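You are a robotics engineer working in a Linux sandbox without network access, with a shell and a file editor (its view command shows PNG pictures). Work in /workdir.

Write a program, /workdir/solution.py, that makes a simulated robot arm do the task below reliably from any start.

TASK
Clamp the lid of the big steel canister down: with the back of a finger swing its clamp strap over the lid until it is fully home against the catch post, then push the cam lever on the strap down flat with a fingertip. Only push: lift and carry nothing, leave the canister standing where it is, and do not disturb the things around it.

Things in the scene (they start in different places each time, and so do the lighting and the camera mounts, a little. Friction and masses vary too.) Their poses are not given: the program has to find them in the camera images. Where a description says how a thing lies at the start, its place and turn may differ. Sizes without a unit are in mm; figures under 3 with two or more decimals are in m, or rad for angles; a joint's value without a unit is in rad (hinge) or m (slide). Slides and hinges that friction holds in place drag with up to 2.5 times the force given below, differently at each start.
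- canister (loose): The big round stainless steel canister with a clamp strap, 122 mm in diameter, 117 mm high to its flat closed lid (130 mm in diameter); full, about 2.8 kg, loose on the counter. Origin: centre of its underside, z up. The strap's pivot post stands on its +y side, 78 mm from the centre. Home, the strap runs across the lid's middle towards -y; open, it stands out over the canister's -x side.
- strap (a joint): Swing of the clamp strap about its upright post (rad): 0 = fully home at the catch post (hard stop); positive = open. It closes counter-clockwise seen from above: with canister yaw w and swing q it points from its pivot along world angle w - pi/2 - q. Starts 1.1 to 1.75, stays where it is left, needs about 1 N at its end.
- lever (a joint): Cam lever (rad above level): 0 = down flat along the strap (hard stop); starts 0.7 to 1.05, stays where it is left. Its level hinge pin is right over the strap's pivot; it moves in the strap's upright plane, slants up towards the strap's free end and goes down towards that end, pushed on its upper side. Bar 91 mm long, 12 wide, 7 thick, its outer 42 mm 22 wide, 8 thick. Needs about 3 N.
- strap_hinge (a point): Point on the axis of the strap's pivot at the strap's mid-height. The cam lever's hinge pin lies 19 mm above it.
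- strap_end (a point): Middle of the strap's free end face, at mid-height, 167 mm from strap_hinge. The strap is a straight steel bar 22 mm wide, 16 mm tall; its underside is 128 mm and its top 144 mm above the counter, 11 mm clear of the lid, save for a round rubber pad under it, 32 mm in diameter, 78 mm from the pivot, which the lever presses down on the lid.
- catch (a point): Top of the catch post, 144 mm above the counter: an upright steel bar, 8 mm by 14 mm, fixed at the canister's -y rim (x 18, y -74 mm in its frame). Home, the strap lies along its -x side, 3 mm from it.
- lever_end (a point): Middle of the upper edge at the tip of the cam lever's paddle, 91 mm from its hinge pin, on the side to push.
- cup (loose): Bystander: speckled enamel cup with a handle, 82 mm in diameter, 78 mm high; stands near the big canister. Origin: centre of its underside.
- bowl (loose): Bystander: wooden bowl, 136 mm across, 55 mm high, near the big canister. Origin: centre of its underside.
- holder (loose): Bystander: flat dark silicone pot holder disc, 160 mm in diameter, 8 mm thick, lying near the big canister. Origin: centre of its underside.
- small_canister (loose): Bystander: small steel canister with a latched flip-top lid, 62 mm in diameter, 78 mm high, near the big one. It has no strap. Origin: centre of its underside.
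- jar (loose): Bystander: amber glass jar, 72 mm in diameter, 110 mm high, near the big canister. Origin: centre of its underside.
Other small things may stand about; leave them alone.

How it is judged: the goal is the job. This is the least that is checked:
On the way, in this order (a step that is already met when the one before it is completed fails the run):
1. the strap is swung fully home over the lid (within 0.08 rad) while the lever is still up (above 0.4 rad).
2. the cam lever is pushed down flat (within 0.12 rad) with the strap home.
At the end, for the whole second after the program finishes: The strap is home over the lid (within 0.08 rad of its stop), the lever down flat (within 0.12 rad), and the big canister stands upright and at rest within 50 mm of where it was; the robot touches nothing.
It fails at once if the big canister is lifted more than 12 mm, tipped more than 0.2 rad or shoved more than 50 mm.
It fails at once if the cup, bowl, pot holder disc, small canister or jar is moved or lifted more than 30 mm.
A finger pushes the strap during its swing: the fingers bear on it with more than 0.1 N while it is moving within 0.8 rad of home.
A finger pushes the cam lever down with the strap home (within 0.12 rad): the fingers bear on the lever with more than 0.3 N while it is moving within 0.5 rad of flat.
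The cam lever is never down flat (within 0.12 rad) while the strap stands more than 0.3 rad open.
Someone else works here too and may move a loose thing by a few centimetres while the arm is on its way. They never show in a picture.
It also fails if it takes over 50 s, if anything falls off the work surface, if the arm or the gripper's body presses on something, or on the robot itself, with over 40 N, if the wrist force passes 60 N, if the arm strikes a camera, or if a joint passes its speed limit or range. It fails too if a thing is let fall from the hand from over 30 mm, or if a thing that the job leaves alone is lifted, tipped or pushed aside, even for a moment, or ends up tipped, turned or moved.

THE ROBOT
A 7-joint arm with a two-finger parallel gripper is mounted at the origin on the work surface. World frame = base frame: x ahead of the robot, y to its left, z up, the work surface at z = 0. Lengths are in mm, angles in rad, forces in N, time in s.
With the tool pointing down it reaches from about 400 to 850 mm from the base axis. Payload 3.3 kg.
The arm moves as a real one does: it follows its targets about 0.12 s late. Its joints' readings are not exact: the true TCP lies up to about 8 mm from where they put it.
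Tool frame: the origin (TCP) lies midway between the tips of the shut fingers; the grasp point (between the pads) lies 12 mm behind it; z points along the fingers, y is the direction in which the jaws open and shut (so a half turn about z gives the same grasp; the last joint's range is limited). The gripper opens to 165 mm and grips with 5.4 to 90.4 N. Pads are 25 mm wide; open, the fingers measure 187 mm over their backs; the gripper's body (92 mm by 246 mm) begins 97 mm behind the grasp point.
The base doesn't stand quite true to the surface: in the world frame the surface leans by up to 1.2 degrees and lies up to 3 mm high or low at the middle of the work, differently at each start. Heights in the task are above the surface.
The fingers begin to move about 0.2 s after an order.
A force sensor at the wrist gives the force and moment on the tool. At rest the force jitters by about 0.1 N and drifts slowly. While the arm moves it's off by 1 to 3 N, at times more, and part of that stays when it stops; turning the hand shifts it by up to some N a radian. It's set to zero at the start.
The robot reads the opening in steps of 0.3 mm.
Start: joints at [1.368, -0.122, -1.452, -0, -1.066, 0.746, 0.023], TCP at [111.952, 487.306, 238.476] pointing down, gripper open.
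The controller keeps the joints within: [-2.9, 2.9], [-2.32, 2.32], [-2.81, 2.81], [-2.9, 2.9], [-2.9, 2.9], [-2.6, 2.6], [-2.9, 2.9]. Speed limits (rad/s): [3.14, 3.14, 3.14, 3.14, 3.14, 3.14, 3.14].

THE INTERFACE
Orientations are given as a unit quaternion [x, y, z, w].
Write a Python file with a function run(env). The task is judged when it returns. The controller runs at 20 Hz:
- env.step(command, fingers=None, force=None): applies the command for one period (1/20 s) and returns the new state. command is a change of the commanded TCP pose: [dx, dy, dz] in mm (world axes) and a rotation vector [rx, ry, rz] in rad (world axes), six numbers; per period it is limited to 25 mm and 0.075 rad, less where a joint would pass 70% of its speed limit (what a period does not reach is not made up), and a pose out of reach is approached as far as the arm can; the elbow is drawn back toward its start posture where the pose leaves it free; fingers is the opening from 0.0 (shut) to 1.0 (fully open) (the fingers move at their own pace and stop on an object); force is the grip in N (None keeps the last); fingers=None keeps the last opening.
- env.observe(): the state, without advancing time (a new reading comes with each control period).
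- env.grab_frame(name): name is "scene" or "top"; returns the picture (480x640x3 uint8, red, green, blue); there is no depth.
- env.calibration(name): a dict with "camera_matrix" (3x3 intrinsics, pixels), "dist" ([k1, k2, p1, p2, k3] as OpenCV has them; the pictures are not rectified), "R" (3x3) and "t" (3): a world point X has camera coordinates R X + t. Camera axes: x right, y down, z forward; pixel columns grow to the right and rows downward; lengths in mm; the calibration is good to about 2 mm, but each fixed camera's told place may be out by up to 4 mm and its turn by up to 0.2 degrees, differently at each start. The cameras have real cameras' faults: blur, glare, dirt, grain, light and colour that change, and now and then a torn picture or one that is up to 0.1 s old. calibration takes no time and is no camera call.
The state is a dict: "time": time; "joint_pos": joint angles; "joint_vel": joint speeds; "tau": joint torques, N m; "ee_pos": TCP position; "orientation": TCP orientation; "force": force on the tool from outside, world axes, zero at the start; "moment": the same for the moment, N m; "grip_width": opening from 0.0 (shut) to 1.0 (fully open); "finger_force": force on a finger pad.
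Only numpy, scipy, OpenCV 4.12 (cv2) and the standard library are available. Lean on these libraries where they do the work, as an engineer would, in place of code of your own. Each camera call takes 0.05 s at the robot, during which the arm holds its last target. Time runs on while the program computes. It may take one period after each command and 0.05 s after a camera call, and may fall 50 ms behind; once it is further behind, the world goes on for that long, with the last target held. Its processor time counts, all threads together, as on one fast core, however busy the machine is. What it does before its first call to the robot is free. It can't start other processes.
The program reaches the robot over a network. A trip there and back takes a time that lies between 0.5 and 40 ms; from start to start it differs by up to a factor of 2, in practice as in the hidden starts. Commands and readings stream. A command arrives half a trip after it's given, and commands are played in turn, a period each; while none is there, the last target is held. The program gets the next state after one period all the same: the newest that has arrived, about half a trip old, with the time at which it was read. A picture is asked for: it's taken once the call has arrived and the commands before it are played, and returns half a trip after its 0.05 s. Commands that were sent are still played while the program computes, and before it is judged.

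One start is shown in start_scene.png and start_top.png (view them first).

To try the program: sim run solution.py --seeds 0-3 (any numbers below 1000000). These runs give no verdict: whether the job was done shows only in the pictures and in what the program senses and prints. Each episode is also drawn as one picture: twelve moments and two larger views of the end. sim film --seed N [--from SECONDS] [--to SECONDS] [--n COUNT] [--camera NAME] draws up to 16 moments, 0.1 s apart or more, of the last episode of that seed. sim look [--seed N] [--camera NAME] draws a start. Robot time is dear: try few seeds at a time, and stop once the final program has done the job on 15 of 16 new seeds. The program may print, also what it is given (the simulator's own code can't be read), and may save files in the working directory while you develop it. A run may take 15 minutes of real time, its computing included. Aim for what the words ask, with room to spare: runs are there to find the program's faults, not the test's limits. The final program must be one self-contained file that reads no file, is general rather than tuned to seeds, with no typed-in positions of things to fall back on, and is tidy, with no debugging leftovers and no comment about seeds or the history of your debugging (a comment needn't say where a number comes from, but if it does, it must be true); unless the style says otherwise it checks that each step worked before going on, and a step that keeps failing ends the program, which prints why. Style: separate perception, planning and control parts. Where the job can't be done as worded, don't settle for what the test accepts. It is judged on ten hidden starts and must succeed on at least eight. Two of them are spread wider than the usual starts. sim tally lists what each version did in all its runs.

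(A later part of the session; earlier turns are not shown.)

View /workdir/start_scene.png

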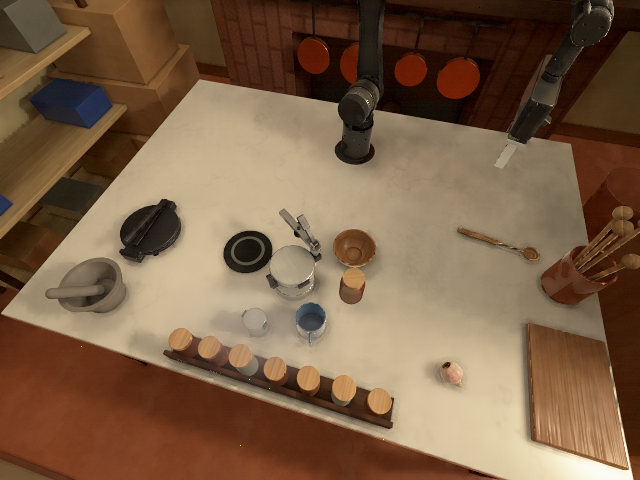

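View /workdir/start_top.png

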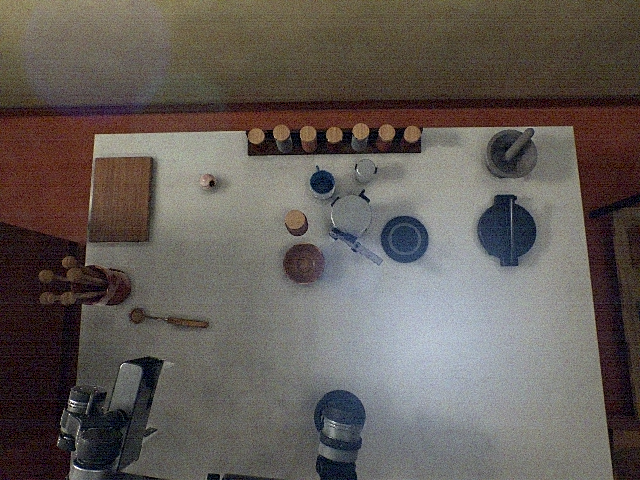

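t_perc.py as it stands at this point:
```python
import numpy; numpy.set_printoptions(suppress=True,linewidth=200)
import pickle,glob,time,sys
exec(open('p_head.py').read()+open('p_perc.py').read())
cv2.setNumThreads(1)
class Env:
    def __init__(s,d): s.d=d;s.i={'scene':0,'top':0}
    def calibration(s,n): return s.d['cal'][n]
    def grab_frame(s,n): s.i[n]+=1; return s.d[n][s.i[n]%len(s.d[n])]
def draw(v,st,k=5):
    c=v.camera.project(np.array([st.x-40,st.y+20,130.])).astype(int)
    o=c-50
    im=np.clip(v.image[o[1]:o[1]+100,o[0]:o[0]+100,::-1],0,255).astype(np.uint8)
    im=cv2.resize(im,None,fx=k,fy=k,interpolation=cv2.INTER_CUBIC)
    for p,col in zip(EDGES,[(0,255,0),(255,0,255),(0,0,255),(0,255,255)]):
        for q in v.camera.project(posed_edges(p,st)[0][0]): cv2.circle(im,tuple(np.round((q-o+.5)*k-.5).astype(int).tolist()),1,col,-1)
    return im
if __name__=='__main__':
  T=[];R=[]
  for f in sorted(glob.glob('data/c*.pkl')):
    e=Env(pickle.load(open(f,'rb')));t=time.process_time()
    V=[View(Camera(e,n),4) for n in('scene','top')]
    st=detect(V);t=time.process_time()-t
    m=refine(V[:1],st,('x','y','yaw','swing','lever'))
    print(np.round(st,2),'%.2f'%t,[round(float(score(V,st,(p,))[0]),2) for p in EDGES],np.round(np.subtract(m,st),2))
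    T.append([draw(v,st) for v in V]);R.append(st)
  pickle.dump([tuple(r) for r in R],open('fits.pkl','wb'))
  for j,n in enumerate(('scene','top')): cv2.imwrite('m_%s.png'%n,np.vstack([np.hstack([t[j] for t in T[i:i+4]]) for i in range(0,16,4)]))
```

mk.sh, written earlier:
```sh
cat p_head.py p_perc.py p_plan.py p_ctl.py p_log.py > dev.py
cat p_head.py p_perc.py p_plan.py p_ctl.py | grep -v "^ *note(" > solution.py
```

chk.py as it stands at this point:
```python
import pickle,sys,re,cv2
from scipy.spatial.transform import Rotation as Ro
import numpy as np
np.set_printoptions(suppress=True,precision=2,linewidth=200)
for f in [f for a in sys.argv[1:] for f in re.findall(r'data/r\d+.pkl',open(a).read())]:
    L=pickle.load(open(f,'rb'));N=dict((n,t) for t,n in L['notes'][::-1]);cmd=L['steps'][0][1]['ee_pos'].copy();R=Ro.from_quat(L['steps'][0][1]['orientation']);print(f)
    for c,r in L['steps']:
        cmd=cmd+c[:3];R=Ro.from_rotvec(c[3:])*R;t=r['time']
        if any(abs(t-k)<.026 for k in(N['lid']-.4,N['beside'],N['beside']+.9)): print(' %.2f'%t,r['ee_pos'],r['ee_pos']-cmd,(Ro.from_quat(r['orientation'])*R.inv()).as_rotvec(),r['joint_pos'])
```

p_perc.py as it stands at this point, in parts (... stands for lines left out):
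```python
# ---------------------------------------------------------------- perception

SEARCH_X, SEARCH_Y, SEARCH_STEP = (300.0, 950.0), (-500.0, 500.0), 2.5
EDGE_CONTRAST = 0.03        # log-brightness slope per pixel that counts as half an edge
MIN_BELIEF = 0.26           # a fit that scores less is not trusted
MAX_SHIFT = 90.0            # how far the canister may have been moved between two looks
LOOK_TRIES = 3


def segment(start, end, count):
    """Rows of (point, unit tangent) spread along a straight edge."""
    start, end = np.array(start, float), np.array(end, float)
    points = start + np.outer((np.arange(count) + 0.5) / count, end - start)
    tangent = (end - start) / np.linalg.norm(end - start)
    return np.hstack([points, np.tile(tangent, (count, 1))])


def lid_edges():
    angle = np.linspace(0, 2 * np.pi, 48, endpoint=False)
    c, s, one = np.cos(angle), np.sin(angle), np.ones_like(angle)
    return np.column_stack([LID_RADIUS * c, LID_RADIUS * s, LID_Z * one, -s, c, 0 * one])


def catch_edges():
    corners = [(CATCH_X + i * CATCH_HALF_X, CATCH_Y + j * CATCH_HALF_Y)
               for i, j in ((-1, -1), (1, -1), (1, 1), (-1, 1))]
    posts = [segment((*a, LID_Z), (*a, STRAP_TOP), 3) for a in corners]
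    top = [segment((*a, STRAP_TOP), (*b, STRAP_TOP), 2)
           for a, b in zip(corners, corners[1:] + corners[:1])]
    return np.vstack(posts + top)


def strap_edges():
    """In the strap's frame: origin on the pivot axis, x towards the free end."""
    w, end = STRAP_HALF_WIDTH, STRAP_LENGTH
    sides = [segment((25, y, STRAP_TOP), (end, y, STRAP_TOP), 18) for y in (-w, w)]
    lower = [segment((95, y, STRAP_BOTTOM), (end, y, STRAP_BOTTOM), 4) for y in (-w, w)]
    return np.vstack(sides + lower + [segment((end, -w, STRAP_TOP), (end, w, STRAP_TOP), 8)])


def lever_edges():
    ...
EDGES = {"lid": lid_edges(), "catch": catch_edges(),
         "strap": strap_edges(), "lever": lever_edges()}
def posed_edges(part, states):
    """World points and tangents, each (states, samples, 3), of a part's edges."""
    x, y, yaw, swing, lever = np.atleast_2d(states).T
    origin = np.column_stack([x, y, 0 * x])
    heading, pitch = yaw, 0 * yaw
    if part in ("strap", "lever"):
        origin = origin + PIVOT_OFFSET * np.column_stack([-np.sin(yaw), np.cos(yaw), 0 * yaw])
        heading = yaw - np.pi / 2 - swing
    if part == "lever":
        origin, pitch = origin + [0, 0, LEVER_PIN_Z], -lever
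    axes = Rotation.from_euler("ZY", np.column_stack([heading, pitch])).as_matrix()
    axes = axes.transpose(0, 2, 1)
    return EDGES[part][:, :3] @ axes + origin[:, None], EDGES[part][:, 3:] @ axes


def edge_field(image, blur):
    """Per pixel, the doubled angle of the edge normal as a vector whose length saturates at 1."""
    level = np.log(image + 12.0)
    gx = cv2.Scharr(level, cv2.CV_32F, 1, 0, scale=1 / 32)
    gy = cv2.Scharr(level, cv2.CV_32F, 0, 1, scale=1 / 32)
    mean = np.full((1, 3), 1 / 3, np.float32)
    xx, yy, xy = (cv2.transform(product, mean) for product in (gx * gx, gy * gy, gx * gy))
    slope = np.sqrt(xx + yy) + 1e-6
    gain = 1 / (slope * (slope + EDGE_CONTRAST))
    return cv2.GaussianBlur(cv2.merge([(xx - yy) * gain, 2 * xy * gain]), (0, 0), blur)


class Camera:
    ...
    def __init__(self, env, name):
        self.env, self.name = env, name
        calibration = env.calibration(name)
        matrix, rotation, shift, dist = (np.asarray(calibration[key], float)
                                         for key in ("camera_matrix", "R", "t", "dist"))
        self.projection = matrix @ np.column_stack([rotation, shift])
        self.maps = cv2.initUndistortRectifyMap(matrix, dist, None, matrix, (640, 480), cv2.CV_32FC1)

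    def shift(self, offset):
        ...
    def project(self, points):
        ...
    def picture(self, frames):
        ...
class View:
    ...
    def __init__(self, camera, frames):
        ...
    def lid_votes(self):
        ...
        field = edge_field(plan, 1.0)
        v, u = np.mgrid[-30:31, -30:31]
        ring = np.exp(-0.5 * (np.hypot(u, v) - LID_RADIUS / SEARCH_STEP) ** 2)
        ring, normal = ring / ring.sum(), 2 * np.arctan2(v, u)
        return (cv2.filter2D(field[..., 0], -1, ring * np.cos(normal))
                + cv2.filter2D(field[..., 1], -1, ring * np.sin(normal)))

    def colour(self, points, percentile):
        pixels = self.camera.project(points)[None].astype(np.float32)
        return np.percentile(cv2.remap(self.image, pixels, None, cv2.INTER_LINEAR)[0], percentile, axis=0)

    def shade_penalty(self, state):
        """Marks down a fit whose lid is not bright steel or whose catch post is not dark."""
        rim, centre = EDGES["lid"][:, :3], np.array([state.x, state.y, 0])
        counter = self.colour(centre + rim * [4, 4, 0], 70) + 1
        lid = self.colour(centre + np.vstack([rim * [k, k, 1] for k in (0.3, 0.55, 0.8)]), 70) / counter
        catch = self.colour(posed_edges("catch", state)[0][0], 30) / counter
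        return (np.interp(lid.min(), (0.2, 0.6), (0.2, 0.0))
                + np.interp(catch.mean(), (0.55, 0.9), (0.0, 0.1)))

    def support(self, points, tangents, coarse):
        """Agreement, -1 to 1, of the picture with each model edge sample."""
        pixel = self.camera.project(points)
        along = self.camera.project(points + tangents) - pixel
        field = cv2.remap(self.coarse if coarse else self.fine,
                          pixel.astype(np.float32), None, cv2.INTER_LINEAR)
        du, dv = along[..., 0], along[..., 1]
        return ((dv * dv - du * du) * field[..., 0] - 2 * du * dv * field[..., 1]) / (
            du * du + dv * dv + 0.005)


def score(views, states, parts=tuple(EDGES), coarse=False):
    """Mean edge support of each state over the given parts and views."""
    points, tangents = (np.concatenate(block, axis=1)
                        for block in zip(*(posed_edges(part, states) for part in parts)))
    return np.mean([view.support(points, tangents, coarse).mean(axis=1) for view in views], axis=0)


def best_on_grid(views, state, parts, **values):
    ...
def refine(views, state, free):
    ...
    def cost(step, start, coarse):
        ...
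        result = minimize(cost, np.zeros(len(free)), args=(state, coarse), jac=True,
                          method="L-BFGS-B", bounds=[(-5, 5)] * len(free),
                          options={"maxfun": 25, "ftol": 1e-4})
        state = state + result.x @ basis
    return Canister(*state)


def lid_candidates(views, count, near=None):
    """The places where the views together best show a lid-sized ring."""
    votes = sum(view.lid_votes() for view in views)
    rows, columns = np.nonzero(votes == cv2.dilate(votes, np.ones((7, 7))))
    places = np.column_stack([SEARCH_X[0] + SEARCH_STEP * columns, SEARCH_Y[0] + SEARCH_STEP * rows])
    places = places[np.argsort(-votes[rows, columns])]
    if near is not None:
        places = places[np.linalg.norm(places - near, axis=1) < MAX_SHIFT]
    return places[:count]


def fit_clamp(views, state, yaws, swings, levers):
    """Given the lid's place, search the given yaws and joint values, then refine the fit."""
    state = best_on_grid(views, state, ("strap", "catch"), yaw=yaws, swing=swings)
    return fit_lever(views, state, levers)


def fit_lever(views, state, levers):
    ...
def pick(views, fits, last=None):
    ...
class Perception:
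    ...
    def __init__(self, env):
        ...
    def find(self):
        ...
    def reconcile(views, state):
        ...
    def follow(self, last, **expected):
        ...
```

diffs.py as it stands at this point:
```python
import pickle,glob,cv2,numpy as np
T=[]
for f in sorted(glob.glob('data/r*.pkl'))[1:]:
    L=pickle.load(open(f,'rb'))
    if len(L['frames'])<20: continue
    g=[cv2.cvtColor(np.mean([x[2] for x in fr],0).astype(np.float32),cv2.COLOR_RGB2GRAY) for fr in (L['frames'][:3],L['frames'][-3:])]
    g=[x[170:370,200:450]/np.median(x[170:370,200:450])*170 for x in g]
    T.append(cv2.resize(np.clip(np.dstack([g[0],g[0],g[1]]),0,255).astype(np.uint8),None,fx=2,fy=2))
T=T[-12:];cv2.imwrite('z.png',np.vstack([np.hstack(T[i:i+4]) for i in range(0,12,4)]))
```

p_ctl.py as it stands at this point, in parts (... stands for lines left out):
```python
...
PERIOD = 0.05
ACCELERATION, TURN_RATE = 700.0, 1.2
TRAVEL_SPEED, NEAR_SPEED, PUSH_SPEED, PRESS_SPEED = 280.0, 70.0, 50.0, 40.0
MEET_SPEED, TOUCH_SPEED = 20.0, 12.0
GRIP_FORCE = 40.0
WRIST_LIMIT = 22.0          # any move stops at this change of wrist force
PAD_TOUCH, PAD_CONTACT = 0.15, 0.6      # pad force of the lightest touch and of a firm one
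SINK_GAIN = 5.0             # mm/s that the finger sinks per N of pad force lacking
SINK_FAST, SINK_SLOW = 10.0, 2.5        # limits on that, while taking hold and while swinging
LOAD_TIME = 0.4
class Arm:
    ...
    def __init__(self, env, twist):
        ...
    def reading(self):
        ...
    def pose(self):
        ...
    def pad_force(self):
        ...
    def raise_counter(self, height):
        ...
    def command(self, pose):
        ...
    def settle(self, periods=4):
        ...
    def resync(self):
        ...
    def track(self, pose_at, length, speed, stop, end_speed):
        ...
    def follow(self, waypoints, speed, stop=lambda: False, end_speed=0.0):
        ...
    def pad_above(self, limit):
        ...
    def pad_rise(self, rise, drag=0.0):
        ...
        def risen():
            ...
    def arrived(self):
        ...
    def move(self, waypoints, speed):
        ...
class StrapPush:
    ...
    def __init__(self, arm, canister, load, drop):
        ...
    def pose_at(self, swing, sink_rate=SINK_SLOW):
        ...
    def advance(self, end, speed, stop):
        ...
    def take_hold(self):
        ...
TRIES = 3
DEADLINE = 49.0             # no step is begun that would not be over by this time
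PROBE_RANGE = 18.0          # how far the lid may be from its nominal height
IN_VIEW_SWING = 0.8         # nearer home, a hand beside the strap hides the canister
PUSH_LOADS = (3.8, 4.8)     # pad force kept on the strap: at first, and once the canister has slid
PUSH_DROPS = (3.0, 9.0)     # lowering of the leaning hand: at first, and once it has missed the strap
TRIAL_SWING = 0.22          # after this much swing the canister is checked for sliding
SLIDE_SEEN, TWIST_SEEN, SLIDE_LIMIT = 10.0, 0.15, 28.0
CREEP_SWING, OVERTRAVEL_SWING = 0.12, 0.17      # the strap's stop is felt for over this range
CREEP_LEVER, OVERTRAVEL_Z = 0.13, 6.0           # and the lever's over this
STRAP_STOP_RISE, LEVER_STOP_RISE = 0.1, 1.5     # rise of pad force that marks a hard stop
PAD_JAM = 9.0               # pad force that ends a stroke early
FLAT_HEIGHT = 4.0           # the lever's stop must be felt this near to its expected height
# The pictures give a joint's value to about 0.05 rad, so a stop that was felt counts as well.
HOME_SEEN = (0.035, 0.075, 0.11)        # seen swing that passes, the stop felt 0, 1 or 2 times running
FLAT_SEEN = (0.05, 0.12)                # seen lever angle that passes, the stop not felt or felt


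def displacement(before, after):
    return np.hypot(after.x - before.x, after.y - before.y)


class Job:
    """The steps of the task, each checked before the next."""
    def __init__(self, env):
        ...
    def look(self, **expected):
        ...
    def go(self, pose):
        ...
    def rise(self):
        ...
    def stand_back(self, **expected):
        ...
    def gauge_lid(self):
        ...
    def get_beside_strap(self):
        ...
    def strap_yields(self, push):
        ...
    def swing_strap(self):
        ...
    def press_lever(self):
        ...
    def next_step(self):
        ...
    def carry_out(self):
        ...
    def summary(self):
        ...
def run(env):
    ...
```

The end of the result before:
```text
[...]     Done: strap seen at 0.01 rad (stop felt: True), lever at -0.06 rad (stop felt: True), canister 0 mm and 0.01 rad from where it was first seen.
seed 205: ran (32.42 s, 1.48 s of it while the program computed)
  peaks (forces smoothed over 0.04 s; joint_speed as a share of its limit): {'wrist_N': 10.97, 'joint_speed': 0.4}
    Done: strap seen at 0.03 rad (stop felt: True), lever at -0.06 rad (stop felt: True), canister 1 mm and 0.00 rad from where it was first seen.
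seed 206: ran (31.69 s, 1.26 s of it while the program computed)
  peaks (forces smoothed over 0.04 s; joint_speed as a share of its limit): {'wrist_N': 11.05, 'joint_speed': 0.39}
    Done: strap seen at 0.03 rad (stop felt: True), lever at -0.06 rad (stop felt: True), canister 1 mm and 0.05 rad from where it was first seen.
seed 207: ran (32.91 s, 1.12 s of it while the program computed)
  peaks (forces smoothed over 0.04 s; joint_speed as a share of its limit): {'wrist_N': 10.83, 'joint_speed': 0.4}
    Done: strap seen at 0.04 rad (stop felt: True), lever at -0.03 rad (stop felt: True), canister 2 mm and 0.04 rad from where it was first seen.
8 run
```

```bash
cd /workdir; sim run dev.py --seeds 203,200 | tee out_203.txt; cat > dbg2.py <<'E'
import re,sys
import t_perc as T
from t_perc import *
class E2:
    def __init__(s,L): s.L=L;s.i=0
    def calibration(s,n): return s.L['cal'][n]
    def grab_frame(s,n): s.i+=1; return s.L['frames'][s.i-1][2]
fs=re.findall(r'data/r\d+.pkl',open(sys.argv[1]).read())
L=pickle.load(open(fs[0],'rb'));P=Perception(E2(L));V=[View(P.scene,3),View(P.top,5)]
C=lid_candidates(V,14)
for x,y in C:
    f=fit_clamp(V,Canister(x,y,0,0,0),np.arange(-np.pi,np.pi,.07),np.arange(.8,2.1,.05),np.arange(.5,1.25,.03))
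    print(x,y,np.round(f,2),[round(float(score([v],f)[0]),2) for v in V],[round(v.shade_penalty(f),2) for v in V])
top=np.hstack([cv2.resize(v.image[...,::-1].astype(np.uint8),(1000,750)) for v in V])
L=pickle.load(open(fs[1],'rb'));e=E2(L);P=Perception(e);c=P.find();IM=[]
for ex in({},{},{'swing':c.swing-.25},{'swing':0},{'lever':0}):
    i=e.i;c=P.follow(c,**ex);e.i=i;IM.append(draw(View(P.scene,3),c,10))
cv2.imwrite('z.png',np.vstack([top,np.hstack(IM[-2:])[100:900]]))
E
python3 dbg2.py out_203.txt
```

View /workdir/z.png

```text
seed 203: ran (3.85 s, 1.17 s of it while the program computed)
  peaks (forces smoothed over 0.04 s; joint_speed as a share of its limit): {'wrist_N': 0.03, 'joint_speed': 0.0}
  printed:
    Stopped: the canister was not found in the pictures.
    data/r1799217976298992324.pkl
seed 200: ran (32.27 s, 1.6 s of it while the program computed)
  peaks (forces smoothed over 0.04 s; joint_speed as a share of its limit): {'wrist_N': 10.86, 'joint_speed': 0.48}
  printed:
    1.03 find [549.41 147.95  -0.17   1.65   0.89]
    4.47 look [550.58 148.06  -0.16   1.66   0.89]
    8.22 lid [546.75 124.37 122.79  -1.73   0.  ]
    12.34 look [550.67 148.11  -0.16   1.65   0.89]
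    13.09 beside
    14.24 hold -0.012539682539681962 12.975218201524694
    15.21 look [550.68 148.32  -0.16   1.44   0.89]
    18.56 creep 19.409090534750494
    20.46 home True -0.05619047619047615
    22.96 look [551.22 148.34  -0.11   0.07   0.89]
    27.51 creep
    28.56 flat True -0.025550388198695373
    30.98 look [549.74 148.3   -0.08   0.07  -0.09]
    Done: strap seen at 0.07 rad (stop felt: True), lever at -0.09 rad (stop felt: True), canister 0 mm and 0.09 rad from where it was first seen.
    data/r1799218014089685635.pkl
seed 200 drawn, picture: /workdir/pics/film_63_200.png
seed 203 drawn, picture: /workdir/pics/film_63_203.png
2 run
675.0 225.0 [675.94 225.05   2.86   1.02   0.71] [0.08, 0.34] [np.float64(0.1), np.float64(0.3)]
377.5 15.0 [377.27  15.17   2.94   0.92   0.5 ] [-0.01, 0.36] [np.float64(0.1), np.float64(0.2)]
597.5 40.0 [596.96  47.14  -0.37   1.38   0.83] [0.17, 0.33] [np.float64(0.1), np.float64(0.0)]
405.0 20.0 [405.32  20.05   2.55   0.83   1.04] [0.0, 0.36] [np.float64(0.1), np.float64(0.3)]
725.0 222.5 [723.62 223.02  -0.79   0.9    0.59] [0.23, 0.12] [np.float64(0.11), np.float64(0.05)]
880.0 50.0 [881.01  49.04   1.74   1.59   0.5 ] [0.08, 0.34] [np.float64(0.0), np.float64(0.06)]
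890.0 -37.5 [890.18 -36.22   0.94   1.08   0.98] [0.07, 0.32] [np.float64(0.07), np.float64(0.04)]
710.0 227.5 [711.11 228.44  -0.54   0.84   0.62] [0.14, 0.16] [np.float64(0.1), np.float64(0.24)]
887.5 215.0 [887.14 216.34   1.18   1.26   0.56] [0.13, 0.3] [np.float64(0.07), np.float64(0.07)]
890.0 135.0 [890.07 138.23  -1.78   1.38   0.5 ] [0.31, 0.11] [np.float64(0.03), np.float64(0.09)]
892.5 -122.5 [ 886.7  -120.06    1.27    1.16    0.74] [0.07, 0.3] [np.float64(0.05), np.float64(0.07)]
762.5 80.0 [766.68  74.05  -1.02   1.95   1.22] [0.12, 0.25] [np.float64(0.06), np.float64(0.06)]
892.5 -202.5 [ 894.01 -201.98   -1.25    1.9     0.5 ] [0.27, 0.13] [np.float64(0.1), np.float64(0.09)]
767.5 105.0 [771.79 103.57   1.41   1.26   0.98] [0.1, 0.24] [np.float64(0.06), np.float64(0.0)]
```

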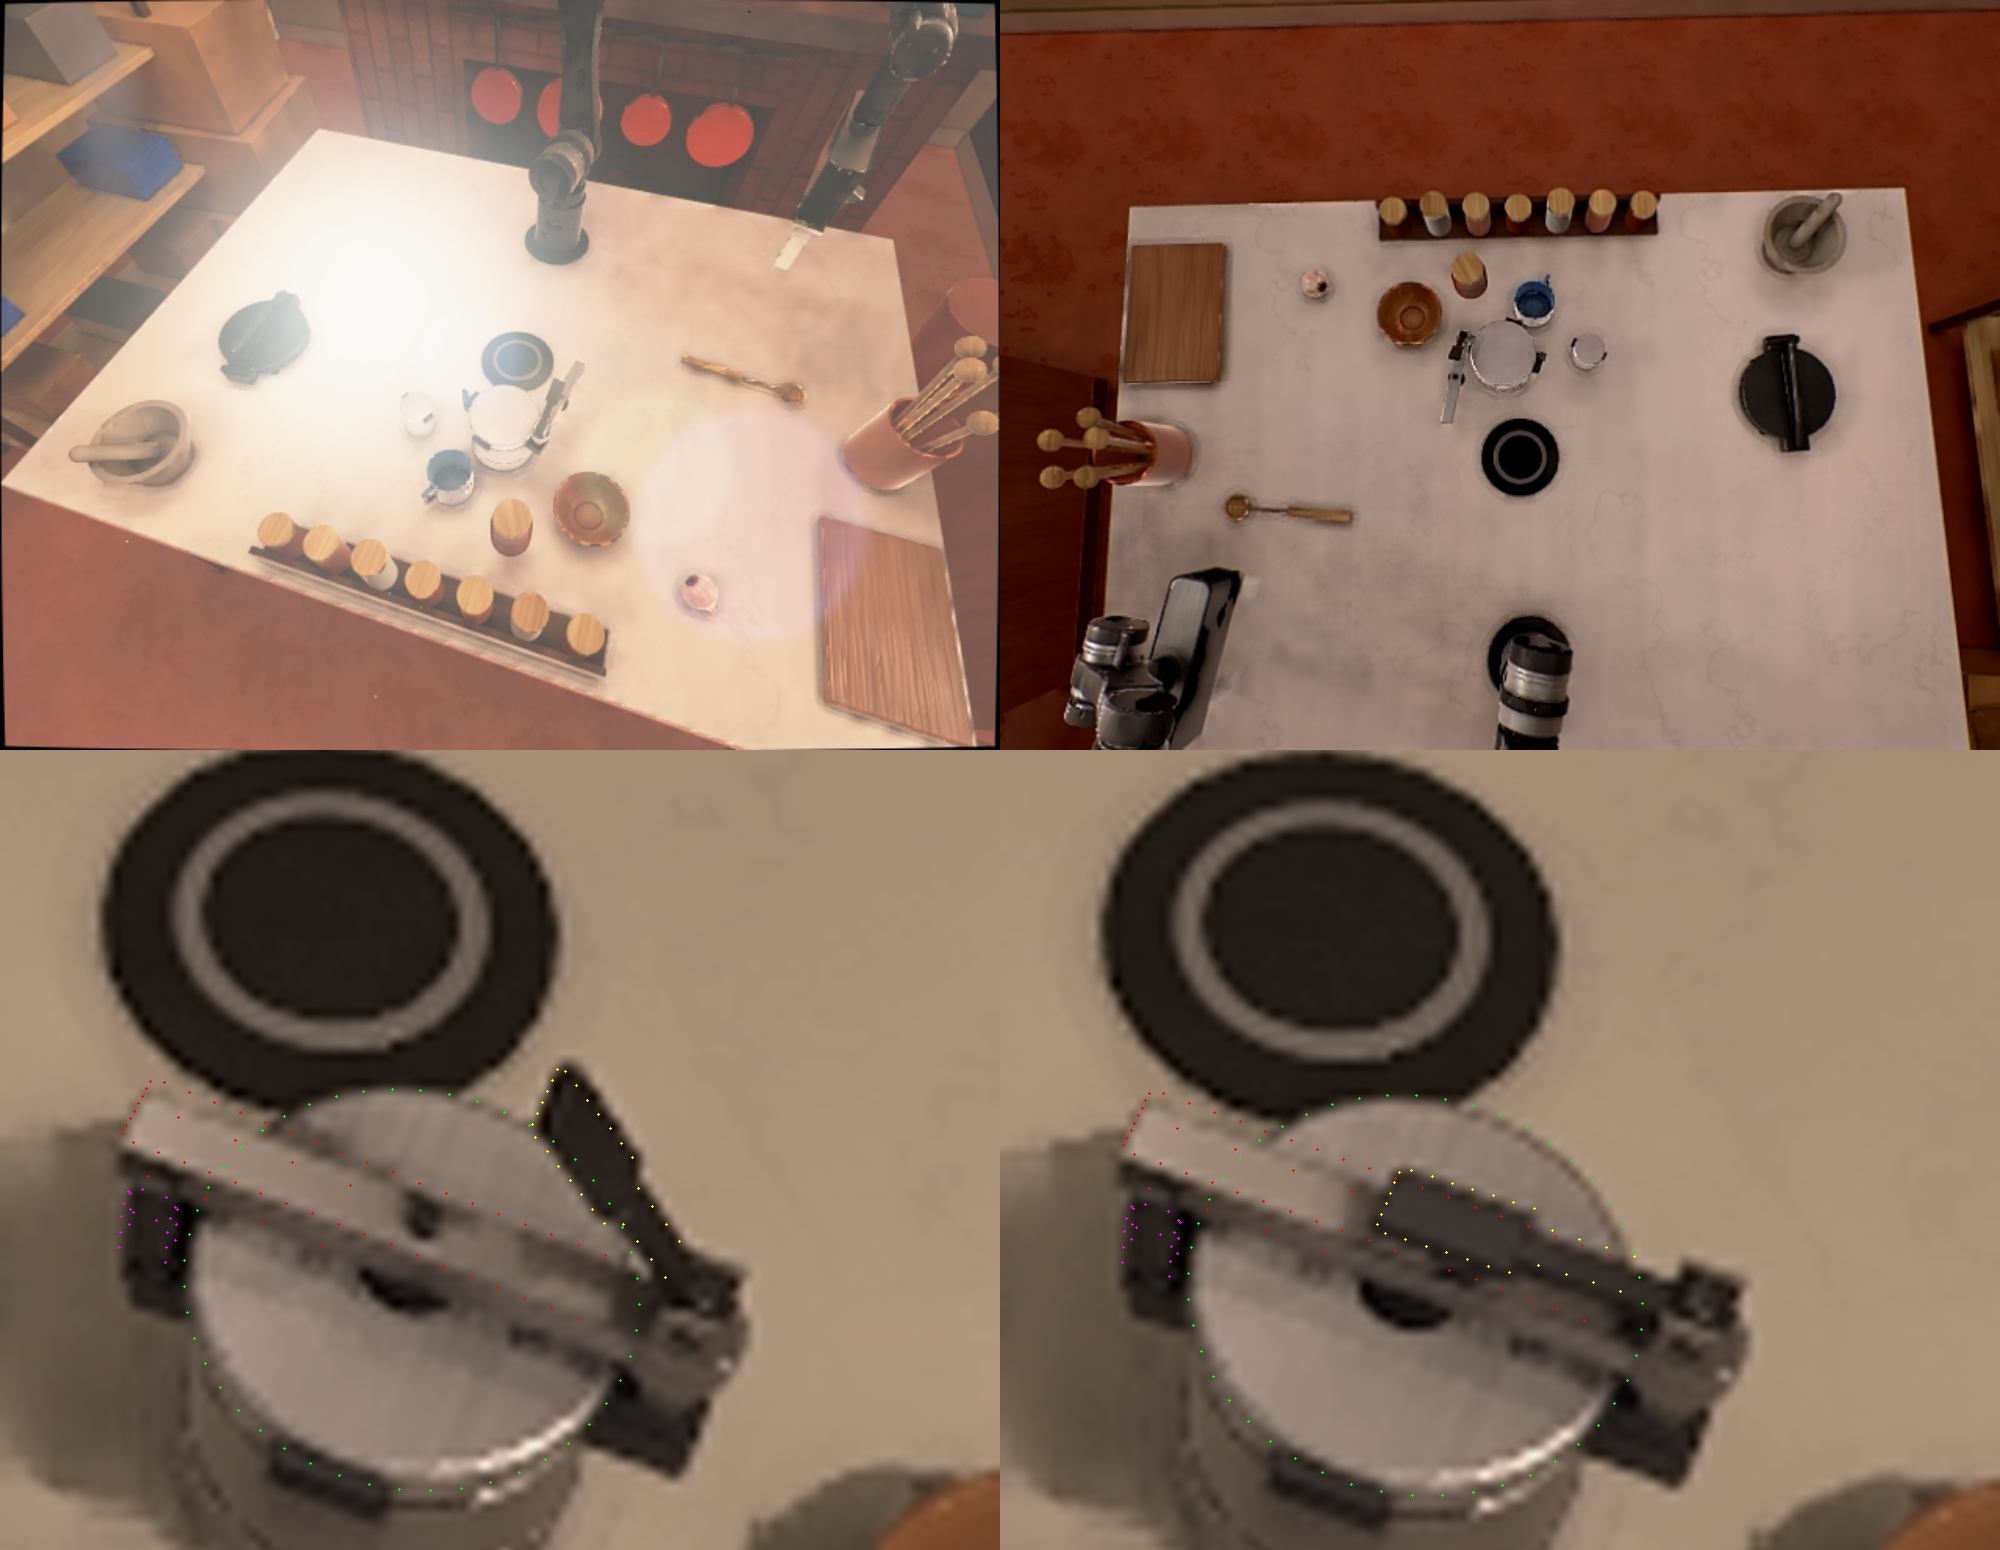

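```bash
cd /workdir; cp p_perc.py p_perc_old.py; python3 - <<'E'
s=open('p_perc.py').read()
s=s.replace("EDGE_CONTRAST = 0.03        # log-brightness slope per pixel that counts as half an edge",
"EDGE_CONTRAST = 0.5         # half an edge, as a share of the neighbourhood's typical slope\nFAINTEST_EDGE = 0.004       # added to that, in log brightness per pixel")
s=s.replace('''    """Per pixel, the doubled angle of the edge normal as a vector whose length saturates at 1."""
    level = np.log(image + 12.0)''','''    """Per pixel, the doubled angle of the edge normal as a vector whose length saturates at 1.

    Slopes are judged against their neighbourhood, so that glare and dim light matter little.
    """
    level = np.log(image + LOGOFF)''')
s=s.replace("LOOK_TRIES = 3","LOOK_TRIES = 3\nLOGOFF = 12.0")
s=s.replace("    gain = 1 / (slope * (slope + EDGE_CONTRAST))","    typical = np.sqrt(np.abs(cv2.blur(xx + yy, (41, 41))))\n    gain = 1 / (slope * (slope + EDGE_CONTRAST * typical + FAINTEST_EDGE))")
a=s.index('    def colour(');b=s.index('    def support(')
s=s[:a]+'''    def colours(self, points):
        pixels = self.camera.project(points)[None].astype(np.float32)
        return cv2.remap(self.image, pixels, None, cv2.INTER_LINEAR)[0]

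    def shade_penalty(self, state):
        """Marks down a fit whose lid is not bright steel or whose catch post is not dark."""
        def disc(radii, z):
            return np.vstack([EDGES["lid"][:, :3] * [k, k, z] for k in radii]) + [state.x, state.y, 0]

        darkest, counter = np.percentile(self.colours(disc(np.arange(1, 4, 0.2), 1)), (1, 70), axis=0)
        lid = np.percentile(self.colours(disc((0.3, 0.55, 0.8), 1)), 70, axis=0)
        catch = np.percentile(self.colours(posed_edges("catch", state)[0][0]), 30, axis=0)
        lid, catch = ((shade - darkest) / (counter - darkest + 1) for shade in (lid, catch))
        return (np.interp(lid.min(), (0.1, 0.5), (0.2, 0.0))
                + np.interp(catch.mean(), (0.5, 0.9), (0.0, 0.1)))

'''+s[b:]
# visibility: each sample carries the normal of the face that must be turned to the camera
s=s.replace('''def segment(start, end, count):
    """Rows of (point, unit tangent) spread along a straight edge."""''','''def segment(start, end, count, facing=(0, 0, 0)):
    """Rows of (point, unit tangent, facing) along a straight edge, seen only from the `facing` side."""''')
s=s.replace("np.tile(tangent, (count, 1))])","np.tile([*tangent, *facing], (count, 1))])")
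s=s.replace("-s, c, 0 * one])","-s, c, np.zeros((len(angle), 4))])")
s=s.replace("(end, y, STRAP_BOTTOM), 4) for","(end, y, STRAP_BOTTOM), 6, (0, y, 0)) for")
s=s.replace('"""World points and tangents, each','"""World points, tangents and facings, each')
s=s.replace("    return EDGES[part][:, :3] @ axes + origin[:, None], EDGES[part][:, 3:] @ axes","    points, tangents, facings = (block @ axes for block in np.hsplit(EDGES[part], 3))\n    return points + origin[:, None], tangents, facings")
s=s.replace("        self.projection = matrix","        self.position = -rotation.T @ shift\n        self.projection = matrix")
s=s.replace("def support(self, points, tangents, coarse)","def support(self, points, tangents, facings, coarse)")
s=s.replace('''        return ((dv * dv - du * du) * field[..., 0] - 2 * du * dv * field[..., 1]) / (
            du * du + dv * dv + 0.005)''','''        agreement = (dv * dv - du * du) * field[..., 0] - 2 * du * dv * field[..., 1]
        seen = np.einsum("ijk,ijk->ij", self.camera.position - points, facings) >= 0
        return seen * agreement / (du * du + dv * dv + 0.005)''')
s=s.replace('''    points, tangents = (np.concatenate(block, axis=1)
                        for block in zip(*(posed_edges(part, states) for part in parts)))
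    return np.mean([view.support(points, tangents, coarse)''','''    edges = [np.concatenate(block, axis=1) for block in zip(*(posed_edges(part, states) for part in parts))]
    return np.mean([view.support(*edges, coarse)''')
open('p_perc.py','w').write(s)
E
cat > ev.py <<'E'
import re,sys
import t_perc as T
from t_perc import *
for a in sys.argv[1:]: k,v=a.split('=');setattr(T,k,float(v))
GL=getattr(T,'GL',0);rng=np.random.default_rng(0);yy,xx=np.mgrid[:480,:640]
class E2:
    def __init__(s,L): s.L=L;s.i=0;s.g=(GL*np.exp(-((xx-rng.uniform(220,400))**2+(yy-rng.uniform(200,320))**2)/2/130**2))[...,None]
    def calibration(s,n): return s.L['cal'][n]
    def grab_frame(s,n):
        s.i+=1;f=s.L['frames'][min(s.i,len(s.L['frames']))-1][2]
        return np.clip(f+s.g*(270.-f)+rng.normal(0,1.5,(480,640,1)),0,255).astype(np.uint8) if GL and n=='scene' else f
op=T.pick;R=[];T.MIN_BELIEF=-1
def pick(V,fits,last=None):
    dk=np.array([np.mean([v.shade_penalty(f) for v in V]) for f in fits]);s=score(V,fits)-dk;b=np.argmax(s)
    R.append((len(V),s[b],max([0]+[k for k,f in zip(s,fits) if np.hypot(f.x-fits[b].x,f.y-fits[b].y)>12]),dk[b]));return op(V,fits,last)
T.pick=pick;SW=[];LV=[];seen=set();D=[];TR=[]
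for f in sorted(glob.glob('data/r*.pkl'))[::-1]:
    L=pickle.load(open(f,'rb'));key=round(L['cal']['top']['t'][0],3);n=len(L['frames'])
    if key in seen or not(n in(20,23) or n==24 and len(L['steps'])<5): continue
    seen.add(key);e=E2(L);P=Perception(e);c=c0=P.find()
    if n==24: print('203',np.round(c,2),np.round(R[-1],2));e.i=0;print(np.round(P.follow(c),2),np.round(R[-1],2));continue
    c=P.follow(P.follow(c));D.append(np.abs(np.subtract(c,c0)))
    if n==23: d=P.follow(c,swing=c.swing-.25);TR.append(np.hypot(d.x-c.x,d.y-c.y))
    c=P.follow(c._replace(swing=0),swing=0);SW.append(c.swing);c=P.follow(c,lever=0);SW.append(c.swing);LV.append(c.lever);D.append([abs(c.x-c0.x),abs(c.y-c0.y),0,0,0])
R=np.array(R);print(sys.argv[1:],len(seen),'drift',np.max(D,0).round(2),'swing mean %.3f sd %.3f max %.3f'%(np.mean(SW),np.std(SW),np.max(SW)),'lever max %.2f'%max(LV),'trial',np.round(TR,1))
for n in(2,1):
    r=R[R[:,0]==n];print('  ',n,'true min',np.sort(r[:,1])[:3].round(2),'false max %.2f pen max %.2f'%(r[:,2].max(),r[:,3].max()),np.sort(r[:,1]-r[:,2])[:5].round(2))
E
export OMP_NUM_THREADS=1; (python3 ev.py >e1 & python3 ev.py LOGOFF=80 >e2 & python3 ev.py EDGE_CONTRAST=1 LOGOFF=40 >e3 & python3 ev.py GL=0.8 LOGOFF=40 >e4; wait); cat e1 e2 e3 e4
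```

```text
203 [594.14  43.84  -0.37   1.4    0.84] [2.   0.15 0.15 0.06]
[594.68  42.34  -0.35   1.43   0.84] [1.   0.27 0.07 0.06]
[] 14 drift [3.67 2.9  0.04 0.04 0.  ] swing mean 0.027 sd 0.019 max 0.074 lever max 0.00 trial [0.3 1.8 0.7 0.9 1.8 1.2 1.2 0.3 5.6 1.1]
   2 true min [0.15 0.27 0.29] false max 0.21 pen max 0.06 [0.   0.14 0.14 0.14 0.15]
   1 true min [0.27 0.28 0.28] false max 0.29 pen max 0.06 [0.01 0.04 0.06 0.07 0.08]
203 [594.18  43.79  -0.38   1.4    0.83] [2.   0.16 0.15 0.06]
[594.88  42.15  -0.36   1.43   0.83] [1.   0.27 0.07 0.06]
['LOGOFF=80'] 14 drift [4.41 2.26 0.04 0.04 0.  ] swing mean 0.028 sd 0.019 max 0.068 lever max 0.00 trial [0.3 2.3 0.7 1.1 1.5 1.3 1.3 0.3 5.3 1.1]
   2 true min [0.16 0.28 0.29] false max 0.22 pen max 0.06 [0.01 0.11 0.15 0.15 0.15]
   1 true min [0.27 0.28 0.29] false max 0.29 pen max 0.06 [0.   0.05 0.06 0.07 0.08]
203 [889.01 -35.29   1.6    1.44   0.05] [2.   0.12 0.11 0.01]
[888.85 -35.16   1.59   1.46   0.05] [1.   0.08 0.07 0.02]
['EDGE_CONTRAST=1', 'LOGOFF=40'] 14 drift [4.47 2.28 0.04 0.04 0.  ] swing mean 0.026 sd 0.018 max 0.071 lever max 0.00 trial [0.3 2.  0.6 0.5 1.1 0.7 1.2 0.1 4.7 0.6]
   2 true min [0.12 0.22 0.23] false max 0.16 pen max 0.01 [0.   0.12 0.13 0.14 0.14]
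   1 true min [0.08 0.22 0.22] false max 0.23 pen max 0.04 [0.01 0.01 0.04 0.06 0.07]
203 [594.09  43.98  -0.38   1.39   0.83] [2.   0.12 0.11 0.06]
[595.22  42.21  -0.35   1.43   0.83] [1.   0.19 0.06 0.06]
['GL=0.8', 'LOGOFF=40'] 14 drift [3.49 2.54 0.04 0.04 0.  ] swing mean 0.024 sd 0.019 max 0.074 lever max 0.00 trial [0.3 1.9 0.7 0.2 0.1 1.2 2.7 0.4 4.6 1. ]
   2 true min [0.12 0.26 0.26] false max 0.18 pen max 0.06 [0.01 0.12 0.13 0.13 0.15]
   1 true min [0.15 0.16 0.18] false max 0.29 pen max 0.10 [0.08 0.08 0.09 0.1  0.1 ]
```

```bash
cd /workdir; cat > dbg3.py <<'E'
exec(open('dbg2.py').read().split("C=lid")[0])
IM=[]
for v in V:
  print(lid_candidates([v],10).tolist())
  best=max((fit_clamp([v],Canister(x,y,0,0,0),np.arange(-1,1,.05),np.arange(.8,2.1,.05),np.arange(.5,1.25,.03)) for x in (590,595,600) for y in(38,43,48)),key=lambda f:score([v],f)[0])
  print(np.round(best,2),score([v],best),[score([v],best,(p,)).round(2) for p in EDGES],v.shade_penalty(best));IM.append(draw(v,best,9))
cv2.imwrite('z.png',np.hstack(IM))
E
python3 dbg3.py out_203.txt
```

View /workdir/z.png

```text
[[727.5, 222.5], [472.5, 25.0], [600.0, 37.5], [492.5, 30.0], [842.5, -500.0], [637.5, 55.0], [572.5, -445.0], [607.5, 377.5], [755.0, 97.5], [755.0, -32.5]]
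[599.6   36.    -0.35   1.43   0.83] [0.33340436] [array([0.33]), array([0.15]), array([0.31]), array([0.52])] 0.06119723708259714
[[675.0, 225.0], [385.0, 25.0], [405.0, 20.0], [392.5, 2.5], [592.5, 45.0], [890.0, -37.5], [890.0, -120.0], [887.5, 52.5], [890.0, 137.5], [890.0, -200.0]]
[591.9   47.59  -0.39   1.36   0.83] [0.29876188] [array([0.29]), array([0.21]), array([0.24]), array([0.49])] 0.0
```

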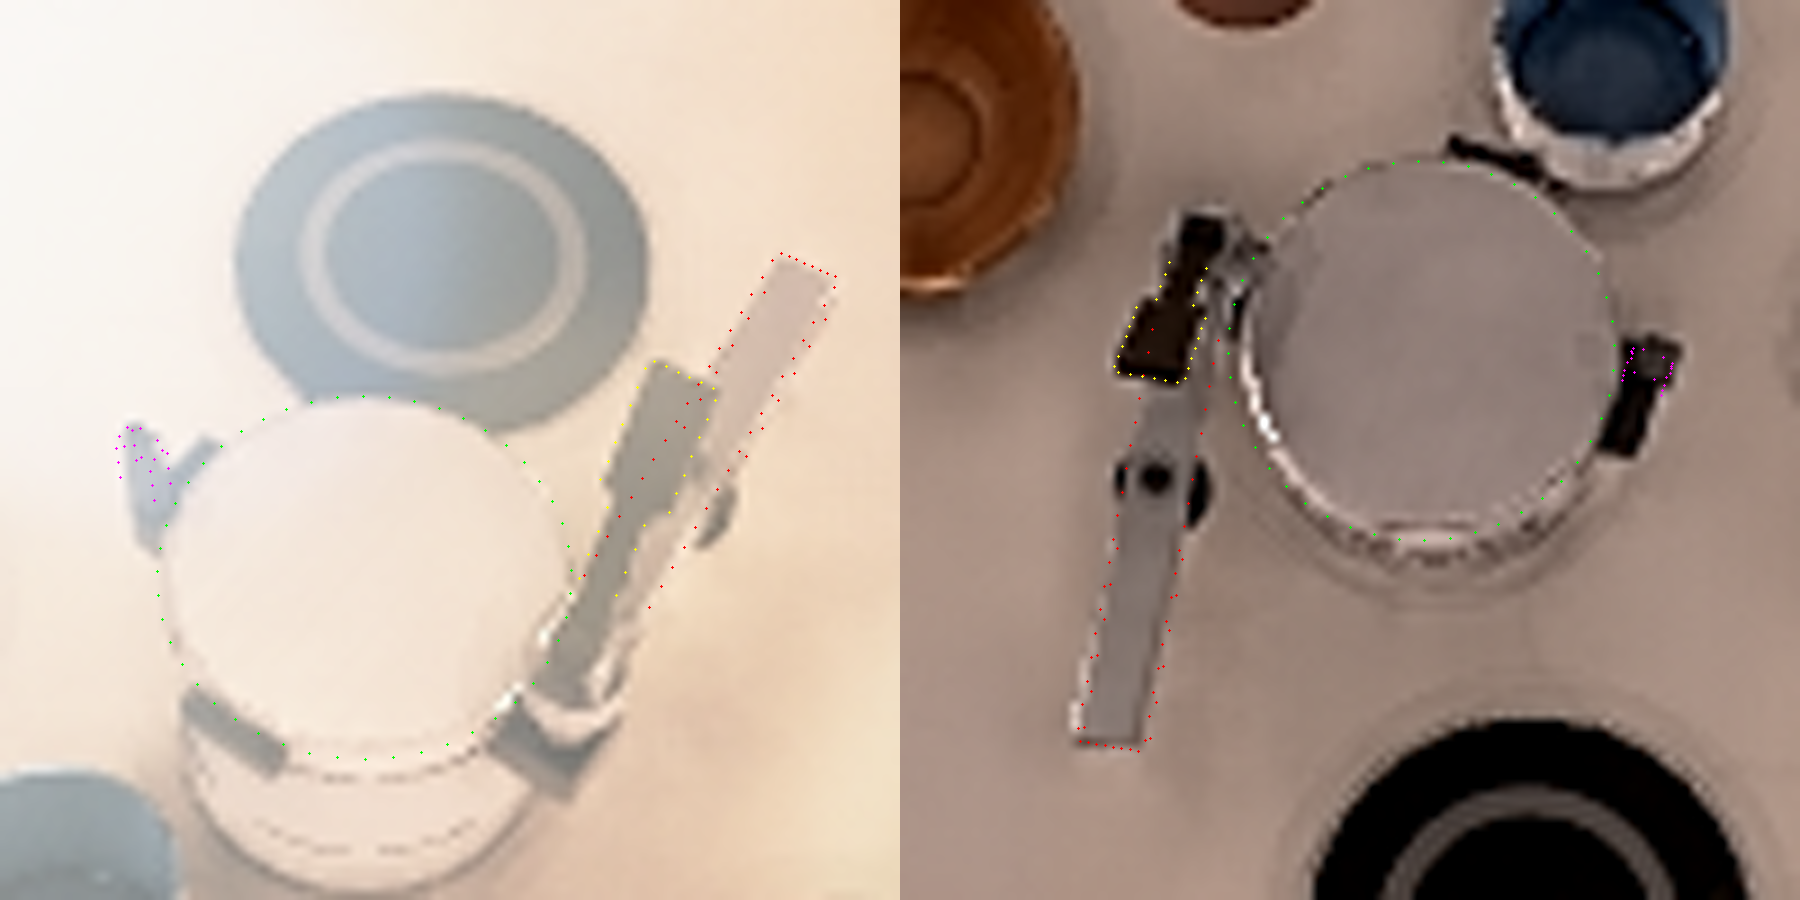

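```bash
cd /workdir; python3 - <<'E'
s=open('p_perc.py').read()
a=s.index('def lid_edges');b=s.index('def catch_edges')
s=s[:a]+'''def ring(radius, z, count, near_side=False):
    """Rows like segment()'s round a level circle, seen all round or only on its near side."""
    angle = np.linspace(0, 2 * np.pi, count, endpoint=False)
    outward = np.column_stack([np.cos(angle), np.sin(angle), 0 * angle])
    return np.hstack([radius * outward + [0, 0, z], np.cross([0, 0, 1], outward), near_side * outward])


def lid_edges():
    return ring(LID_RADIUS, LID_Z, 48)


'''+s[b:]
s=s.replace('''np.vstack([EDGES["lid"][:, :3] * [k, k, z] for k in radii]) + [state.x, state.y, 0]''','''np.vstack([ring(k * LID_RADIUS, LID_Z, 48)[:, :3] for k in sizes]) + [state.x, state.y, 0]''').replace("def disc(radii, z)","def disc(sizes)").replace("0.2), 1))","0.2)))").replace("0.8), 1))","0.8)))")
a=s.index('def lid_candidates');b=s.index('def fit_clamp')
s=s[:a]+'''def lid_candidates(view, count, near=None):
    """The places where the view best shows a lid-sized ring."""
    votes = view.lid_votes()
    rows, columns = np.nonzero(votes == cv2.dilate(votes, np.ones((7, 7))))
    places = np.column_stack([SEARCH_X[0] + SEARCH_STEP * columns, SEARCH_Y[0] + SEARCH_STEP * rows])
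    places = places[np.argsort(-votes[rows, columns])]
    if near is not None:
        places = places[np.linalg.norm(places - near, axis=1) < MAX_SHIFT]
    return places[:count]


'''+s[b:]
a=s.index('def fit_clamp')
s=s[:a]+'''def search_clamp(view, state, yaws, swings, levers):
    """Given the lid's place, the best of the given yaws and joint values."""
    state = best_on_grid([view], state, ("strap", "catch"), yaw=yaws, swing=swings)
    return best_on_grid([view], state, ("lever",), lever=levers)


def polish(views, state, levers):
    """In turn, search the given lever angles and refine the other fields."""
    for _ in range(2):
        state = best_on_grid(views, state, ("lever",), lever=levers)
        state = refine(views, state, ("x", "y", "yaw", "swing"))
    return state


def relocate(view, state):
    """Where this view shows the fit: the cameras' calibrations differ a little."""
    steps = np.arange(-20.0, 21.0, 2.5)
    state = best_on_grid([view], state, tuple(EDGES), x=state.x + steps, y=state.y + steps)
    return refine([view], state, ("x", "y"))


def belief(view, state):
    return score([view], state)[0] - view.shade_penalty(state)


def displacement(before, after):
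    return np.hypot(after.x - before.x, after.y - before.y)


class Perception:
    """Finds the canister with both cameras and then follows it with the scene camera."""

    def __init__(self, env):
        self.scene, self.top = Camera(env, "scene"), Camera(env, "top")

    def find(self):
        """Each view proposes fits; the one that both views support best is taken."""
        yaws, swings = np.arange(-np.pi, np.pi, 0.07), np.arange(0.8, 2.1, 0.06)
        levers = np.arange(0.5, 1.25, 0.03)
        for _ in range(3):
            views = [View(self.scene, 3), View(self.top, 5)]
            pairs = []
            for view in views:
                fits = [search_clamp(view, Canister(x, y, 0, 0, 0), yaws, swings, levers)
                        for x, y in lid_candidates(view, 10)]
                for fit in sorted(fits, key=lambda fit: belief(view, fit))[-2:]:
                    fit = polish([view], fit, levers)
                    pairs.append([fit if other is view else relocate(other, fit) for other in views])
            beliefs = np.array([list(map(belief, views, pair)) for pair in pairs])
            best = np.argmax(beliefs.mean(axis=1))
            spy(2, beliefs.mean(axis=1), [p[0] for p in pairs])
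            if beliefs[best].mean() > FIND_BELIEF:
                return polish(views, self.reconcile(views, pairs[best]), levers)
        raise StepFailed("the canister was not found in the pictures")

    @staticmethod
    def reconcile(views, fits):
        """Bring the cameras into agreement, trusting the overhead one more for x and y."""
        agreed = Canister(*np.average(fits, axis=0, weights=(1, 1.5)))
        for view, fit in zip(views, fits):
            view.camera.shift([fit.x - agreed.x, fit.y - agreed.y, 0])
        return agreed

    def follow(self, last, **expected):
        """Measure the canister afresh, allowing for its having been moved since `last`.

        `expected` names the joint values that a push was meant to bring about. A lever that
        has not been pushed keeps its angle, which one camera alone judges poorly.
        """
        guess, pressed = last._replace(**expected), "lever" in expected
        yaws = last.yaw + np.arange(-0.6, 0.61, 0.05)
        swings = np.arange(max(guess.swing - 0.2, 0), last.swing + 0.25, 0.05)
        levers = np.arange(-0.09, 1.2, 0.03) if pressed else last.lever + np.arange(-0.09, 0.1, 0.03)
        for least in FOLLOW_BELIEFS:
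            view = View(self.scene, 3)
            starts = [search_clamp(view, last._replace(x=x, y=y), yaws, swings, levers)
                      for x, y in [last[:2], *lid_candidates(view, 5, last[:2])]]
            fits = [polish([view], start, levers) for start in [guess, *starts]]
            spy(1, np.array([belief(view, f) for f in fits]), fits)
            fit = max(fits, key=lambda fit: belief(view, fit) - MOVED_DOUBT * (displacement(last, fit) > 15))
            if belief(view, fit) > least:
                return fit if pressed else fit._replace(lever=last.lever)
            yaws, swings = last.yaw + np.arange(-1.5, 1.51, 0.05), np.arange(0, 2.1, 0.05)
        raise StepFailed("lost sight of the canister")


'''
s=s.replace("MIN_BELIEF = 0.26           # a fit that scores less is not trusted","FIND_BELIEF = 0.2           # a first fit that scores less is not trusted\nFOLLOW_BELIEFS = (0.2, 0.15, 0.12)      # likewise for later fits, on successive tries\nMOVED_DOUBT = 0.03          # handicap of a fit that says the canister was moved")
s=s.replace("LOOK_TRIES = 3\nLOGOFF = 12.0\n","").replace("LOGOFF","30.0")
open('p_perc.py','w').write(s)
s=open('p_ctl.py').read()
a=s.index('def displacement');b=s.index('class Job');s=s[:a]+s[b:]
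open('p_ctl.py','w').write(s)
s=open('ev.py').read()
a=s.index('op=T.pick');b=s.index('SW=[]')
s=s[:a]+'''R=[];T.FIND_BELIEF=-1;T.FOLLOW_BELIEFS=(-1,)
def spy(n,s,fits):
    b=np.argmax(s);R.append((n,s[b],max([0]+[k for k,f in zip(s,fits) if np.hypot(f.x-fits[b].x,f.y-fits[b].y)>15]),0))
T.spy=spy
g=lambda k,d:getattr(T,k,d)
EDGES['lid']=np.vstack([ring(g('R1',65),117,48)]+([ring(65,g('LIP',0),36,True)] if g('LIP',0) else [])+([ring(61,2,24,True)] if g('BASE',0) else []))
'''+s[b:]
open('ev.py','w').write(s)
E
echo 'def spy(*a): pass' >> p_log.py; sed -i 's/grep -v "^ \*note("/grep -v -e "^ *note(" -e "^ *spy("/' mk.sh
export OMP_NUM_THREADS=1; for grp in "A=0 R1=63.5 LIP=108 LIP=104" "BASE=1 LIP=111 GL=0.8 R1=62"; do (for a in $grp; do python3 ev.py $a > e_$a & done; wait); for a in $grp; do cat e_$a; done; done
```

```text
203 [595.23  42.76  -0.39   1.38   0.8 ] [2.   0.28 0.17 0.  ]
[597.3   41.13  -0.36   1.43   0.8 ] [1.   0.27 0.07 0.  ]
['A=0'] 14 drift [3.5  2.32 0.06 0.06 0.  ] swing mean 0.027 sd 0.018 max 0.068 lever max 0.00 trial [0.2 2.2 0.5 1.3 1.6 1.3 1.4 0.3 5.3 0.6]
   2 true min [0.28 0.32 0.33] false max 0.20 pen max 0.00 [0.11 0.18 0.18 0.18 0.19]
   1 true min [0.27 0.28 0.28] false max 0.29 pen max 0.00 [0.   0.05 0.06 0.08 0.08]
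203 [595.3   42.55  -0.39   1.39   0.8 ] [2.   0.28 0.17 0.  ]
[596.77  41.15  -0.36   1.43   0.8 ] [1.   0.28 0.07 0.  ]
['R1=63.5'] 14 drift [2.94 1.96 0.04 0.04 0.  ] swing mean 0.028 sd 0.017 max 0.070 lever max 0.00 trial [0.4 1.5 0.8 1.6 1.1 1.3 0.3 0.5 3.2 0.8]
   2 true min [0.28 0.33 0.35] false max 0.20 pen max 0.00 [0.11 0.2  0.2  0.2  0.2 ]
   1 true min [0.28 0.29 0.29] false max 0.29 pen max 0.00 [0.02 0.04 0.08 0.08 0.09]
203 [594.5   43.16  -0.4    1.37   0.8 ] [2.   0.24 0.16 0.  ]
[596.85  41.12  -0.35   1.44   0.8 ] [1.   0.23 0.08 0.  ]
['LIP=108'] 14 drift [2.62 2.03 0.03 0.04 0.  ] swing mean 0.018 sd 0.021 max 0.065 lever max 0.00 trial [0.3 0.5 0.9 0.3 1.3 1.4 1.6 0.2 6.4 1. ]
   2 true min [0.24 0.28 0.29] false max 0.20 pen max 0.00 [0.08 0.13 0.15 0.15 0.16]
   1 true min [0.23 0.24 0.25] false max 0.26 pen max 0.00 [0.   0.03 0.04 0.04 0.05]
203 [594.2   43.32  -0.41   1.37   0.8 ] [2.   0.24 0.15 0.  ]
[597.34  40.94  -0.35   1.44   0.8 ] [1.   0.22 0.07 0.  ]
['LIP=104'] 14 drift [3.02 1.72 0.04 0.05 0.  ] swing mean 0.022 sd 0.018 max 0.065 lever max 0.00 trial [0.1 1.8 0.3 0.1 0.9 1.  2.1 0.2 6.  1.8]
   2 true min [0.24 0.29 0.29] false max 0.20 pen max 0.00 [0.08 0.13 0.14 0.15 0.16]
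   1 true min [0.22 0.24 0.24] false max 0.26 pen max 0.00 [0.   0.03 0.05 0.05 0.06]
203 [594.93  43.05  -0.4    1.38   0.8 ] [2.   0.25 0.14 0.  ]
[597.26  41.03  -0.36   1.43   0.8 ] [1.   0.26 0.05 0.  ]
['BASE=1'] 14 drift [3.38 1.89 0.06 0.06 0.  ] swing mean 0.023 sd 0.016 max 0.055 lever max 0.00 trial [0.3 0.9 0.8 1.3 1.2 0.9 1.4 0.2 5.4 0.9]
   2 true min [0.25 0.31 0.31] false max 0.17 pen max 0.00 [0.11 0.16 0.17 0.18 0.19]
   1 true min [0.26 0.26 0.27] false max 0.25 pen max 0.00 [0.02 0.07 0.07 0.08 0.09]
203 [594.49  42.74  -0.4    1.38   0.8 ] [2.   0.24 0.15 0.  ]
[596.88  41.22  -0.35   1.44   0.8 ] [1.   0.23 0.08 0.  ]
['LIP=111'] 14 drift [2.14 2.07 0.04 0.04 0.  ] swing mean 0.017 sd 0.018 max 0.059 lever max 0.00 trial [0.2 1.9 0.9 0.2 1.4 1.9 1.2 0.3 6.1 0.9]
   2 true min [0.24 0.28 0.3 ] false max 0.18 pen max 0.00 [0.09 0.15 0.15 0.16 0.16]
   1 true min [0.23 0.24 0.25] false max 0.26 pen max 0.00 [0.   0.04 0.05 0.05 0.06]
203 [594.9   42.99  -0.4    1.38   0.8 ] [2.   0.24 0.15 0.  ]
[597.27  41.17  -0.36   1.43   0.8 ] [1.   0.19 0.06 0.  ]
['GL=0.8'] 14 drift [3.59 2.25 0.06 0.06 0.  ] swing mean 0.023 sd 0.020 max 0.071 lever max 0.00 trial [0.3 2.  0.5 0.2 1.1 0.9 1.2 0.4 4.6 1.2]
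   2 true min [0.24 0.28 0.31] false max 0.19 pen max 0.00 [0.09 0.13 0.14 0.15 0.17]
   1 true min [0.15 0.16 0.18] false max 0.26 pen max 0.00 [0.08 0.09 0.09 0.09 0.1 ]
203 [595.93  42.29  -0.39   1.39   0.8 ] [2.   0.28 0.17 0.  ]
[596.64  41.14  -0.36   1.43   0.8 ] [1.   0.29 0.09 0.  ]
['R1=62'] 14 drift [2.4  1.18 0.03 0.03 0.  ] swing mean 0.030 sd 0.017 max 0.071 lever max 0.00 trial [0.3 1.5 1.1 1.5 0.8 1.  0.7 1.4 2.1 1.1]
   2 true min [0.28 0.34 0.36] false max 0.19 pen max 0.00 [0.12 0.2  0.2  0.2  0.2 ]
   1 true min [0.28 0.28 0.29] false max 0.28 pen max 0.00 [0.01 0.03 0.06 0.08 0.1 ]
```

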